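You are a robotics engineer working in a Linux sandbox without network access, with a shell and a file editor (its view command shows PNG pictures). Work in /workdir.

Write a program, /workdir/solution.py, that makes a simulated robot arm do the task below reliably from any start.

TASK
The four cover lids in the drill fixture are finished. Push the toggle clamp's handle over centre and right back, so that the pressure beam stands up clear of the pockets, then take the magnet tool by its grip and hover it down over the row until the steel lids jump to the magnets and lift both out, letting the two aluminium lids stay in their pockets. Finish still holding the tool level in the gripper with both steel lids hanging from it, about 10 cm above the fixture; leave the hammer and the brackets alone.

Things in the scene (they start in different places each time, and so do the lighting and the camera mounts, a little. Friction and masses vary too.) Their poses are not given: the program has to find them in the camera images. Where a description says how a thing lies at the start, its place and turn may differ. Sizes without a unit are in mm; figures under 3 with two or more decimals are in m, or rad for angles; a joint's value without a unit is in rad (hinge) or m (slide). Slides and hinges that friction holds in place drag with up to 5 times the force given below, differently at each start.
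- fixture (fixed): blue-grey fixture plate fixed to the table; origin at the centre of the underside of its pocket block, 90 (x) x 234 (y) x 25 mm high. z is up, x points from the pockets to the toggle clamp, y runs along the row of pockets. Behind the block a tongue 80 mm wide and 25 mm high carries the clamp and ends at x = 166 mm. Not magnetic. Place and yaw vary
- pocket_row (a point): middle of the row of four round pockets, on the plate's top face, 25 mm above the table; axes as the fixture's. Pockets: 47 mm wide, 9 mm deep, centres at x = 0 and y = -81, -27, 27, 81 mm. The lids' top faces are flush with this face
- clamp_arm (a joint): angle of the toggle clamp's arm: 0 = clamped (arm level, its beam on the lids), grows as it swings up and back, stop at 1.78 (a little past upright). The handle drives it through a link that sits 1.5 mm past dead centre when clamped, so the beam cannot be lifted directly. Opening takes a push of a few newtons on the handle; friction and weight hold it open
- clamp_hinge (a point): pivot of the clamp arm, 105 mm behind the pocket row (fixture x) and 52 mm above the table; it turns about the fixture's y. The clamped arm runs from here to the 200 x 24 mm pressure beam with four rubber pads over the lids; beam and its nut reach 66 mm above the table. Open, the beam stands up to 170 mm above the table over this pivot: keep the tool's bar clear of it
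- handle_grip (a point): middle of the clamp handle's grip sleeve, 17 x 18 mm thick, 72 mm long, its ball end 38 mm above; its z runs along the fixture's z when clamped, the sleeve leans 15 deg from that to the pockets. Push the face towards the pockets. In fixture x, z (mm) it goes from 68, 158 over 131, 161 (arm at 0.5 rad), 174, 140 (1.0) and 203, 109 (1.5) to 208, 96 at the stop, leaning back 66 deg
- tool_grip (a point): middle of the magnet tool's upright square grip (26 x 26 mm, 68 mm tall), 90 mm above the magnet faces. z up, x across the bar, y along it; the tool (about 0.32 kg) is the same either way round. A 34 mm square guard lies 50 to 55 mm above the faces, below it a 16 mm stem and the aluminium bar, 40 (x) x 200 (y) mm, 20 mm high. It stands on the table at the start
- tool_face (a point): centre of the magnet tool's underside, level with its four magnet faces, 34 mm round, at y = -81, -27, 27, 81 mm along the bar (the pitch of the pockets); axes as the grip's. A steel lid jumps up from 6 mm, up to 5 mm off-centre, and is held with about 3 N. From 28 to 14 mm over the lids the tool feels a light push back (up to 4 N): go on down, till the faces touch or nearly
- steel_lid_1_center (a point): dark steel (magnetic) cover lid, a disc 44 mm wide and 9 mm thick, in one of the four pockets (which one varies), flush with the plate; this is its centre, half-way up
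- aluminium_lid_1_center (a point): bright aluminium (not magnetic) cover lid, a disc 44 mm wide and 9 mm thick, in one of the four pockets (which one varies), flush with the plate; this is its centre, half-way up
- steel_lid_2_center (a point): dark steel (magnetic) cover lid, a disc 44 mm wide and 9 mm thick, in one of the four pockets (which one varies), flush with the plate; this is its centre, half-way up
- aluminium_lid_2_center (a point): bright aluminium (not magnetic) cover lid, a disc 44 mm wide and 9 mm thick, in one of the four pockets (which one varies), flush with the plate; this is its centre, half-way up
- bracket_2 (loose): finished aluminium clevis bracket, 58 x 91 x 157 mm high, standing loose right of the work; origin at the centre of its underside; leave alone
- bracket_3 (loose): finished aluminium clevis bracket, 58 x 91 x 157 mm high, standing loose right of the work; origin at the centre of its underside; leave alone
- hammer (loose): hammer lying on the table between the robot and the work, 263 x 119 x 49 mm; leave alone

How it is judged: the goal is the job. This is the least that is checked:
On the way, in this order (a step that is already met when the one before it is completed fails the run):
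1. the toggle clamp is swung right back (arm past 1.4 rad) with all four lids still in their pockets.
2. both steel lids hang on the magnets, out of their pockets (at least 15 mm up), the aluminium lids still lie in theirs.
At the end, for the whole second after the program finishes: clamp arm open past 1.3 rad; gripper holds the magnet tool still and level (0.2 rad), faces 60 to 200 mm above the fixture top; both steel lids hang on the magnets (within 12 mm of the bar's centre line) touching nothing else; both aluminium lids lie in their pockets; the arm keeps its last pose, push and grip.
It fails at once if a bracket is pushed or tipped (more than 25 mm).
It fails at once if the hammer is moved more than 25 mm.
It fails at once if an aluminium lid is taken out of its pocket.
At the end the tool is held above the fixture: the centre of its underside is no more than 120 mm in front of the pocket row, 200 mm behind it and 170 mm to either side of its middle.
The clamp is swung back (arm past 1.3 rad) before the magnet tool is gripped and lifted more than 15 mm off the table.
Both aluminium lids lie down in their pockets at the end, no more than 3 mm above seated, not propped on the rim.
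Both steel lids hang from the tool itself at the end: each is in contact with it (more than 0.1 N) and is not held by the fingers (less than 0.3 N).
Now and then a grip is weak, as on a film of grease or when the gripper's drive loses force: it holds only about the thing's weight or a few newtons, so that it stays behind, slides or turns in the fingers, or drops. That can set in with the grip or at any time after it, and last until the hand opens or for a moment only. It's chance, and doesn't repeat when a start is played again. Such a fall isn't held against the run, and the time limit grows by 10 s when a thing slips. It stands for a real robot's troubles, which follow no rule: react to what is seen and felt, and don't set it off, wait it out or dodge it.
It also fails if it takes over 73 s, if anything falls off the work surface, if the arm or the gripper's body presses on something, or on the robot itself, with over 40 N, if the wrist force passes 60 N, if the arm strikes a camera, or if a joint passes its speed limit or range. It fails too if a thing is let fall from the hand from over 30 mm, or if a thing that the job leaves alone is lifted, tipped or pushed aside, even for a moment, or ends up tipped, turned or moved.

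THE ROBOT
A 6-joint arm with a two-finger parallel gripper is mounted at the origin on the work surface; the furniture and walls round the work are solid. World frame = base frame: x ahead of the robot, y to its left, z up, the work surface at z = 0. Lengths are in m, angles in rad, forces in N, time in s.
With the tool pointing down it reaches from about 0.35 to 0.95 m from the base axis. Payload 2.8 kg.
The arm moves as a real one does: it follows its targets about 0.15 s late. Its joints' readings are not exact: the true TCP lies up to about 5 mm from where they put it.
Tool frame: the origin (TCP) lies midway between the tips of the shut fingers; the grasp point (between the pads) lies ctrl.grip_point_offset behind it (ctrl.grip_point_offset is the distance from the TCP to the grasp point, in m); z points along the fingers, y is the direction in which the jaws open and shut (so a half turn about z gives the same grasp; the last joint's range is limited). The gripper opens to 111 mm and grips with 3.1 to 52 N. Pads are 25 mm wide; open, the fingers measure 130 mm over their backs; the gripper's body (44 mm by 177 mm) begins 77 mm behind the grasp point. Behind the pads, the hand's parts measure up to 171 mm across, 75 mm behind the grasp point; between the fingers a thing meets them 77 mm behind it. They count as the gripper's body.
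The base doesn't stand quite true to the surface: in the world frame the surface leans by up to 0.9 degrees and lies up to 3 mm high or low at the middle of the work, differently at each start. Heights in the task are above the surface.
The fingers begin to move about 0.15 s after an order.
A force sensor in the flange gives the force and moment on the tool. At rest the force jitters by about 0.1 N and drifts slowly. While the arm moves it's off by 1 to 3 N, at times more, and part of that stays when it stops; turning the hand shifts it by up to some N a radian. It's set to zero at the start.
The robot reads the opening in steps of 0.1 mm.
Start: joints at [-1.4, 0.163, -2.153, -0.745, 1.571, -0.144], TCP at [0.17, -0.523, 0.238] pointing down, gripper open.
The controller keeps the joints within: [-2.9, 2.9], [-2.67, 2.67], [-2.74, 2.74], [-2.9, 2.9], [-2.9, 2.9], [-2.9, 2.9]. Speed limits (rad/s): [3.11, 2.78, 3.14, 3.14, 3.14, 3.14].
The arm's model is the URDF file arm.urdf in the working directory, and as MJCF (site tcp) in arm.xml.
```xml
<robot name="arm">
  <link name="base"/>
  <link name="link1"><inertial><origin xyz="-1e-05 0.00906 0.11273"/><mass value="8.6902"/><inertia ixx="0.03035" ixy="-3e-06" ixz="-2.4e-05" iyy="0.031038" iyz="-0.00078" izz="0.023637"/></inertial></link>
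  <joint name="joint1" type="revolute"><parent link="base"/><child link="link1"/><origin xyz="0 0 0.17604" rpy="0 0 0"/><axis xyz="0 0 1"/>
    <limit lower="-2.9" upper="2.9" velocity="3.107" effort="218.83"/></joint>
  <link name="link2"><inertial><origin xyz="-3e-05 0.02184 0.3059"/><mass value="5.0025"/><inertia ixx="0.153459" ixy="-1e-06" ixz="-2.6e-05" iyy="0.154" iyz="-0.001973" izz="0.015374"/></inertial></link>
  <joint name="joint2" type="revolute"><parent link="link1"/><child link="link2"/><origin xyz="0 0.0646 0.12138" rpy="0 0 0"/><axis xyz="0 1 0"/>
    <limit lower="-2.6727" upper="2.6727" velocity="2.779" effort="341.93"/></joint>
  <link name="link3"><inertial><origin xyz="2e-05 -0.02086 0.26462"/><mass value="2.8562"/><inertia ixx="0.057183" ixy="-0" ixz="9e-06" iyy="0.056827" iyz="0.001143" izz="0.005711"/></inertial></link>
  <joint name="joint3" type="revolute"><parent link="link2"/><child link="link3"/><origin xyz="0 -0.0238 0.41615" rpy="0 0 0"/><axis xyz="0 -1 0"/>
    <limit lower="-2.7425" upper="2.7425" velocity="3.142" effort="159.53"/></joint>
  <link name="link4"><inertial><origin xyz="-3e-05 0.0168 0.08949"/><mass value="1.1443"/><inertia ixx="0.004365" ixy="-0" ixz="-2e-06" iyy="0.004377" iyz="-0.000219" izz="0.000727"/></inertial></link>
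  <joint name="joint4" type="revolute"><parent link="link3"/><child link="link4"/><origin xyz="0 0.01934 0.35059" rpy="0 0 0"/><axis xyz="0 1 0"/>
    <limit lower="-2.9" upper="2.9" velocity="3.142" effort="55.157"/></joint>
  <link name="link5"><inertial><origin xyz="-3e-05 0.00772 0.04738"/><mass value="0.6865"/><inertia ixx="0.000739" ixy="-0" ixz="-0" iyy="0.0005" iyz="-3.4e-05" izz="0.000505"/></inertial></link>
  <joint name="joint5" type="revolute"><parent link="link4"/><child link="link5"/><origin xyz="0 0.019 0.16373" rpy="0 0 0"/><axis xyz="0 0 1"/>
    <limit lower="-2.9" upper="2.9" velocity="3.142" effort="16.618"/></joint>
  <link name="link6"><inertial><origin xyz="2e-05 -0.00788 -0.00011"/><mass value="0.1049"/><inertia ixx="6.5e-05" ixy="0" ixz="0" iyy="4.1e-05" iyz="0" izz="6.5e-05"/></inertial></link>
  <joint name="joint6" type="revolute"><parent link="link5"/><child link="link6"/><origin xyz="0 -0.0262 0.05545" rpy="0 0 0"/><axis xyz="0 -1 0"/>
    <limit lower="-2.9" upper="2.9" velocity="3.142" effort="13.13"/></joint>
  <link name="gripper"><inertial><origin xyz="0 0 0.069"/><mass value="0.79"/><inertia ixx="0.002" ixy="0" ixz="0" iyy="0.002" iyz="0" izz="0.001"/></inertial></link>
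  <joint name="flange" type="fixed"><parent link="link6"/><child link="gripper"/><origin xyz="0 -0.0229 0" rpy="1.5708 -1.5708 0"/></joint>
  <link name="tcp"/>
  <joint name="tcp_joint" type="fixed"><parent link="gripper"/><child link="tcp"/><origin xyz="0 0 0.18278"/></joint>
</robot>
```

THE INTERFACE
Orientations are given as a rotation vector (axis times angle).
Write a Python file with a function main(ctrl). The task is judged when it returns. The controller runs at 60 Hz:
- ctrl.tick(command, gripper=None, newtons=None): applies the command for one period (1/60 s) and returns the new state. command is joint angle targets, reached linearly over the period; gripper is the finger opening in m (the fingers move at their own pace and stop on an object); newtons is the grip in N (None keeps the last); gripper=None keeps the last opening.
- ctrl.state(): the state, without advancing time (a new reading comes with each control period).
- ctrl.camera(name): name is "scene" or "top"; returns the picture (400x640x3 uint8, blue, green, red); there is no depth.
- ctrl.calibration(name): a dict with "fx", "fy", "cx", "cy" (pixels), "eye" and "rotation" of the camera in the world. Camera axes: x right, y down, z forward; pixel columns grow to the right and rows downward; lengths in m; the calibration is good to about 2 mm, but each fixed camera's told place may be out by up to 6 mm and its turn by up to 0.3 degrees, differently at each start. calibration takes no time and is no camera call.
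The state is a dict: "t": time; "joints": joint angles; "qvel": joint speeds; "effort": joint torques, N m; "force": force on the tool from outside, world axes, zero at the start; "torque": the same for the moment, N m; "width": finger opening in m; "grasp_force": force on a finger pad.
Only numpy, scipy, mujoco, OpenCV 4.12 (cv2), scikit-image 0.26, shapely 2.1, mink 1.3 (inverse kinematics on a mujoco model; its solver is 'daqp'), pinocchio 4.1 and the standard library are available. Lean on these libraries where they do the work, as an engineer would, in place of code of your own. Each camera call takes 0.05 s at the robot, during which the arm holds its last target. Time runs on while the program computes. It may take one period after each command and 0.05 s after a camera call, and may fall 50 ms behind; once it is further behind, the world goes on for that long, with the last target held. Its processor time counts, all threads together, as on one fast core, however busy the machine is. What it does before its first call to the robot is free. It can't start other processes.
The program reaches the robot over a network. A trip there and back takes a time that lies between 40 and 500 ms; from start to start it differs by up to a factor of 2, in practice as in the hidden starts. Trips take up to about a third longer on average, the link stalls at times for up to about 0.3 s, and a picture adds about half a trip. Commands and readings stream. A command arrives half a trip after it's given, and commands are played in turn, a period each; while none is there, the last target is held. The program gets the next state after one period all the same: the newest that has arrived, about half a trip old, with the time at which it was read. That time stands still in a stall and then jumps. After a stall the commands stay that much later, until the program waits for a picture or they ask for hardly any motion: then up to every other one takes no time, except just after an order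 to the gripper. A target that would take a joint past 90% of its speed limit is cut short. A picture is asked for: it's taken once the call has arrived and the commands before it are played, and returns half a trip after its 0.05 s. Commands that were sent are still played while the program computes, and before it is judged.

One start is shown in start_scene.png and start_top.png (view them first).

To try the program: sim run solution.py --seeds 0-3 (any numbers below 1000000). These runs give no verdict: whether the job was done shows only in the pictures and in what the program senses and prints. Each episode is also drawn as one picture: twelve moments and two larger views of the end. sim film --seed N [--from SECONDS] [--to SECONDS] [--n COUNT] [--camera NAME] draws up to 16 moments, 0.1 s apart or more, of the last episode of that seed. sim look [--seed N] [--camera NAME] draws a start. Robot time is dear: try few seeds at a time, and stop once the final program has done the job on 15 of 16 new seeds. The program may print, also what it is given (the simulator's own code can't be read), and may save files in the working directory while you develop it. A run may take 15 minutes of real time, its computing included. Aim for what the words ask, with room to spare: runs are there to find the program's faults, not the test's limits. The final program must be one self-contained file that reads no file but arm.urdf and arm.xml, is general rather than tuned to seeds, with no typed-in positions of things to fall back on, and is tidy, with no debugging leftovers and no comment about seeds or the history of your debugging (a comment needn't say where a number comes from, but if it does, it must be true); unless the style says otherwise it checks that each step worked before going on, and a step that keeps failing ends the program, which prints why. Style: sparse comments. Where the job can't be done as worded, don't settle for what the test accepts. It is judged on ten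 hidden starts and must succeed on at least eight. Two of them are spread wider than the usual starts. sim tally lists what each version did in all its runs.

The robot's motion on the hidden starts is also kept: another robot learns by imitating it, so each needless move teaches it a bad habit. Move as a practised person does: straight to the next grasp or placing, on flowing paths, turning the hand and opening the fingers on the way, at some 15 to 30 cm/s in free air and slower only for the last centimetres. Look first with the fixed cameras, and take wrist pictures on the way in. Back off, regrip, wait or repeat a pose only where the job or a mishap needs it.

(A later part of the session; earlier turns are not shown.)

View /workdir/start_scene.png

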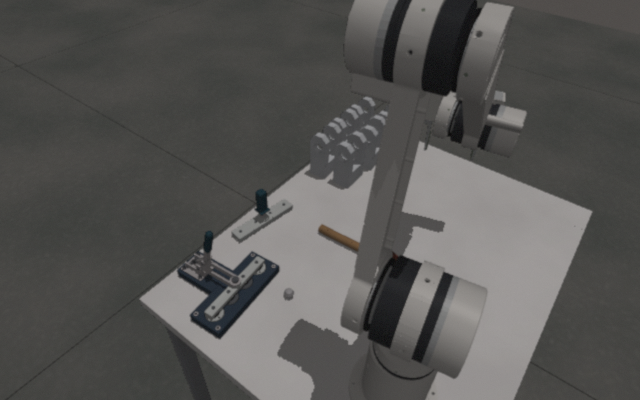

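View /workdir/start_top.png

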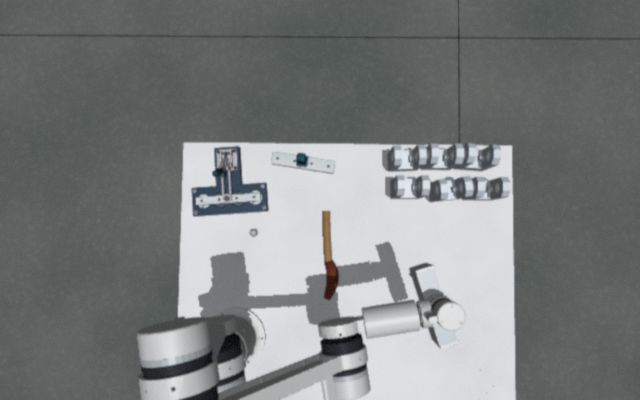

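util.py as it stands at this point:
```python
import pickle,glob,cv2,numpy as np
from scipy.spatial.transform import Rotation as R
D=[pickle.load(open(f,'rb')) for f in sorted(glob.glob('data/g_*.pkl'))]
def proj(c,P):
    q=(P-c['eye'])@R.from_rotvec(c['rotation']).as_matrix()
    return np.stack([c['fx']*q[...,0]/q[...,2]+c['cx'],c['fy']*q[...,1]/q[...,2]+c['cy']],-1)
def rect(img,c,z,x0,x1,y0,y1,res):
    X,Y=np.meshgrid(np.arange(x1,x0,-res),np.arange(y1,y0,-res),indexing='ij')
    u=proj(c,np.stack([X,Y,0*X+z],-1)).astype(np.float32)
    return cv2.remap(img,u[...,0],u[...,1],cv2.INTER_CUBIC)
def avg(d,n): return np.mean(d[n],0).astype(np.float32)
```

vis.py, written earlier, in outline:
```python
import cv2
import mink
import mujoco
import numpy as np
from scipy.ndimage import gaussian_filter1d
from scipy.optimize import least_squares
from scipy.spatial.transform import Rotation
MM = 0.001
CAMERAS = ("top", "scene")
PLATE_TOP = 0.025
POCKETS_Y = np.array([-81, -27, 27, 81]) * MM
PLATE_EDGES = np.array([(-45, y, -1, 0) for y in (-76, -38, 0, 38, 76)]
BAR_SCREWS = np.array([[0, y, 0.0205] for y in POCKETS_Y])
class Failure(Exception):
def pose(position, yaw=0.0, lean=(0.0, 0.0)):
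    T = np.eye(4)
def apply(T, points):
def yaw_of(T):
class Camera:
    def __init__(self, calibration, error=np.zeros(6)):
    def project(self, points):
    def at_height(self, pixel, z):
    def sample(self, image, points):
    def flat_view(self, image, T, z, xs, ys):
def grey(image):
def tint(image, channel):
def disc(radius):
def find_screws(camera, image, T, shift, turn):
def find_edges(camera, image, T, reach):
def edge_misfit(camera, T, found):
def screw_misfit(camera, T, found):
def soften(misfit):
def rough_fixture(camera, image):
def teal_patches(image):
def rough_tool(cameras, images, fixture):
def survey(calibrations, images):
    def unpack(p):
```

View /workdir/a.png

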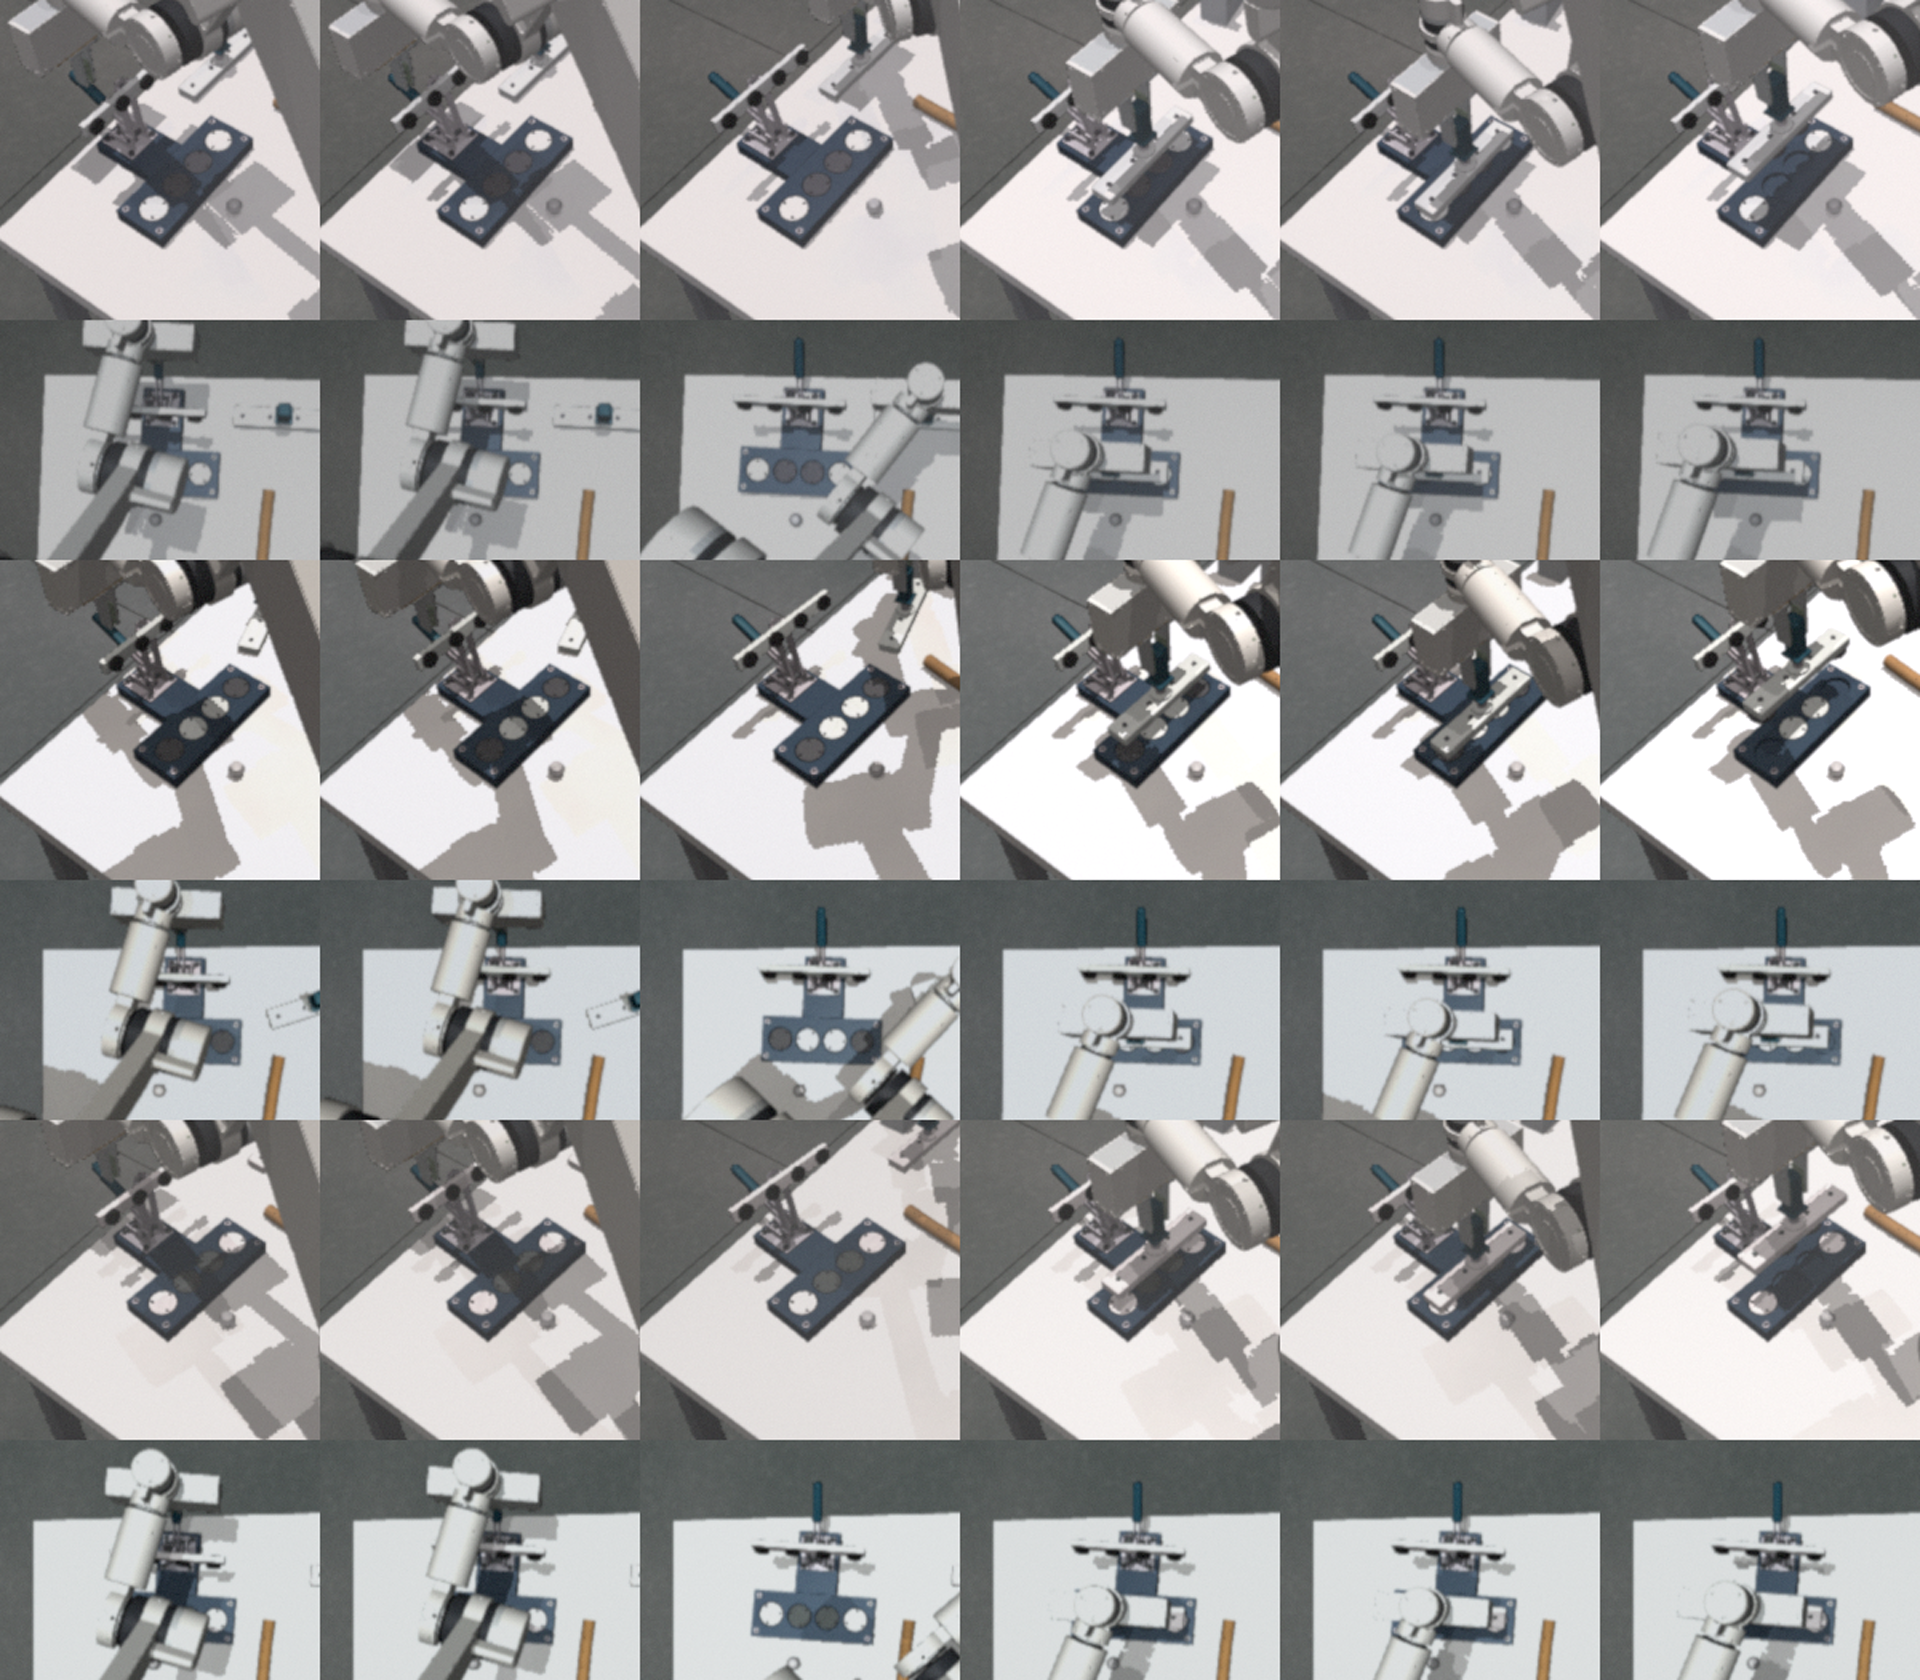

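```bash
cd /workdir; cat > t4.py <<'E'
from util import *
from vis import *
import vis
from scipy.ndimage import shift as sh
np.set_printoptions(precision=1,suppress=True,linewidth=200)
E=[pickle.load(open(f,'rb')) for f in sorted(glob.glob('data/e_*.pkl'))]
for e in E:
    L=e['log']; qc=L[:,17:23]; qm=L[:,23:29]; t=np.arange(len(L))
    out=[]
    for j in range(6):
        ds=np.arange(10,40,.1); idx=np.r_[720:920]
        er=[np.std(np.interp(t-d,t,qc[:,j])[idx]-qm[idx,j]) for d in ds]; out.append((ds[np.argmin(er)].round(1),round(min(er)*1e3,1),round(np.ptp(qc[idx,j]),2)))
    print([tuple(map(float,o)) for o in out])
    c,F,T=survey(e['cal'],e['pics']['start'])
    for n in CAMERAS:
        im=grey(e['pics']['grip'][n]); xs=np.arange(-26,26.1,.5)*MM
        for y in POCKETS_Y:
            f=c[n].flat_view(im,F,.025,xs,xs+y)
            if f[40:64,40:64].mean()>1.5*np.percentile(f,15):
                w=(f>(np.median(f[30:74,30:74])+np.percentile(f,15))/2)*disc(52); w=cv2.morphologyEx(w.astype(np.uint8),cv2.MORPH_CLOSE,disc(3)); m=np.argwhere(w).mean(0)
                print('  lid',n,y,(m-52)*.5,np.sqrt(w.sum()/np.pi).round(1))
    for k,h in(('hover',.065),('down',.025),('end',.125)):
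        P=F@pose([0,0,h]); f={n:find_screws(c[n],e['pics'][k][n],P,10,.03) for n in CAMERAS}
        r=least_squares(lambda p:np.concatenate([soften(screw_misfit(c[n],F@pose(p[:3],p[3]),f[n][1])) for n in CAMERAS]+[(p-[0,0,h,0])/.02]),[0,0,h,0],x_scale=.01)
        print(k,r.x*1e3,{n:(round(float(f[n][0]),2),list(f[n][1])) for n in f},r.fun[:-4])
rows=[]
for d in D:
    c,F,T=survey({n:d[n+'_cal'] for n in CAMERAS},{n:d[n][0] for n in CAMERAS})
    xs=np.arange(.64,.24,-.002); ys=np.arange(0,-.7,-.002)
    v=[np.log(np.maximum(c[n].flat_view(cv2.GaussianBlur(d[n][0].astype(np.float32),(0,0),.7),np.eye(4),T[2,3],xs,ys),5)) for n in CAMERAS]
    df=v[0]-v[1]; df-=np.median(df[30:,:200].reshape(-1,3),0)
    rows.append(np.hstack([np.exp(v[0]),np.clip(128+df*400,0,255)]))
cv2.imwrite('a.png',np.vstack([np.hstack(rows[i:i+2]) for i in range(0,12,2)]))
E
python t4.py
```

View /workdir/a.png

```text
[(29.8, 4.2, 0.32), (28.4, 16.8, 0.8), (28.0, 6.9, 0.64), (27.9, 21.6, 0.59), (10.0, 0.0, 0.0), (28.0, 4.1, 0.32)]
  lid top -0.081 [-2.1 -3. ] 45.8
  lid top 0.081 [0.2 0.5] 41.9
  lid scene -0.081 [ 0.2 -0. ] 43.0
  lid scene 0.081 [0.3 0.2] 43.6
hover [ 0.7 -1.9 63.9 -6.7] {'top': (0.23, [0]), 'scene': (0.74, [0, 2, 3])} [-0.4 -0.5  0.3  0.2  0.2 -0.2  0.   0. ]
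down [ 1.9 -1.3 26.7 -1.4] {'top': (0.19, [0]), 'scene': (0.76, [0, 2, 3])} [-0.1 -0.1  0.2 -0.  -0.4  0.3  0.3 -0.2]
end [ -3.   -1.1 125.   -8. ] {'top': (0.24, [0]), 'scene': (0.88, [0, 2, 3])} [ 0.2  0.4 -0.1 -0.2 -1.4  0.2  0.7 -0. ]
[(21.4, 1.4, 0.36), (20.0, 15.9, 0.77), (20.7, 5.0, 0.61), (18.7, 16.1, 0.59), (10.0, 0.0, 0.0), (20.5, 4.1, 0.71)]
  lid top -0.081 [2.2 8.7] 40.3
  lid top -0.027 [0.4 0.1] 42.5
  lid top 0.027 [-0.1  0.6] 42.3
  lid scene -0.081 [1.4 8. ] 39.9
  lid scene -0.027 [ 0.9 -0.3] 43.2
  lid scene 0.027 [ 0.8 -0.3] 43.6
hover [ 6.5 -4.2 57.5 -7.2] {'top': (0.12, [3]), 'scene': (0.89, [0, 2, 3])} [-0.4 -4.8 -0.1 -0.6  0.5  1.1  0.2 -0.3]
down [  9.3  -6.   19.7 -12. ] {'top': (0.11, [3]), 'scene': (0.9, [0, 2, 3])} [-0.5 -5.2 -0.5 -0.1  0.9  0.7  0.3 -0.5]
end [  2.1  -1.5 122.6  -9.9] {'top': (0.09, []), 'scene': (0.93, [0, 2, 3])} [-0.3 -0.4  0.7  0.9 -0.4 -0.4]
[(18.7, 4.2, 0.44), (16.0, 12.4, 0.87), (15.5, 12.8, 0.76), (15.2, 9.5, 0.47), (39.9, 0.0, 0.0), (17.4, 5.7, 0.46)]
  lid top -0.081 [-0.3  0.2] 42.9
  lid top 0.081 [-0.3  0.8] 43.0
  lid scene -0.081 [-0.2 -0.4] 43.2
  lid scene 0.081 [0.  0.1] 43.4
hover [ 4.1 -2.8 60.1 -6.7] {'top': (0.08, [2]), 'scene': (0.87, [0, 2, 3])} [-0.1 -0.  -0.2  0.2 -0.2  0.1  0.5 -0.4]
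down [ 5.5 -2.5 25.1 -4.7] {'top': (0.02, []), 'scene': (0.86, [0, 2, 3])} [ 0.1 -0.  -0.4 -0.1  0.3  0.2]
end [  0.5  -1.4 123.7  -7.1] {'top': (0.07, []), 'scene': (0.88, [0, 2, 3])} [-0.1 -0.3  0.1  0.7 -0.  -0.3]
[ WARN:0@5.125] global loadsave.cpp:1063 imwrite_ Unsupported depth image for selected encoder is fallbacked to CV_8U.
```

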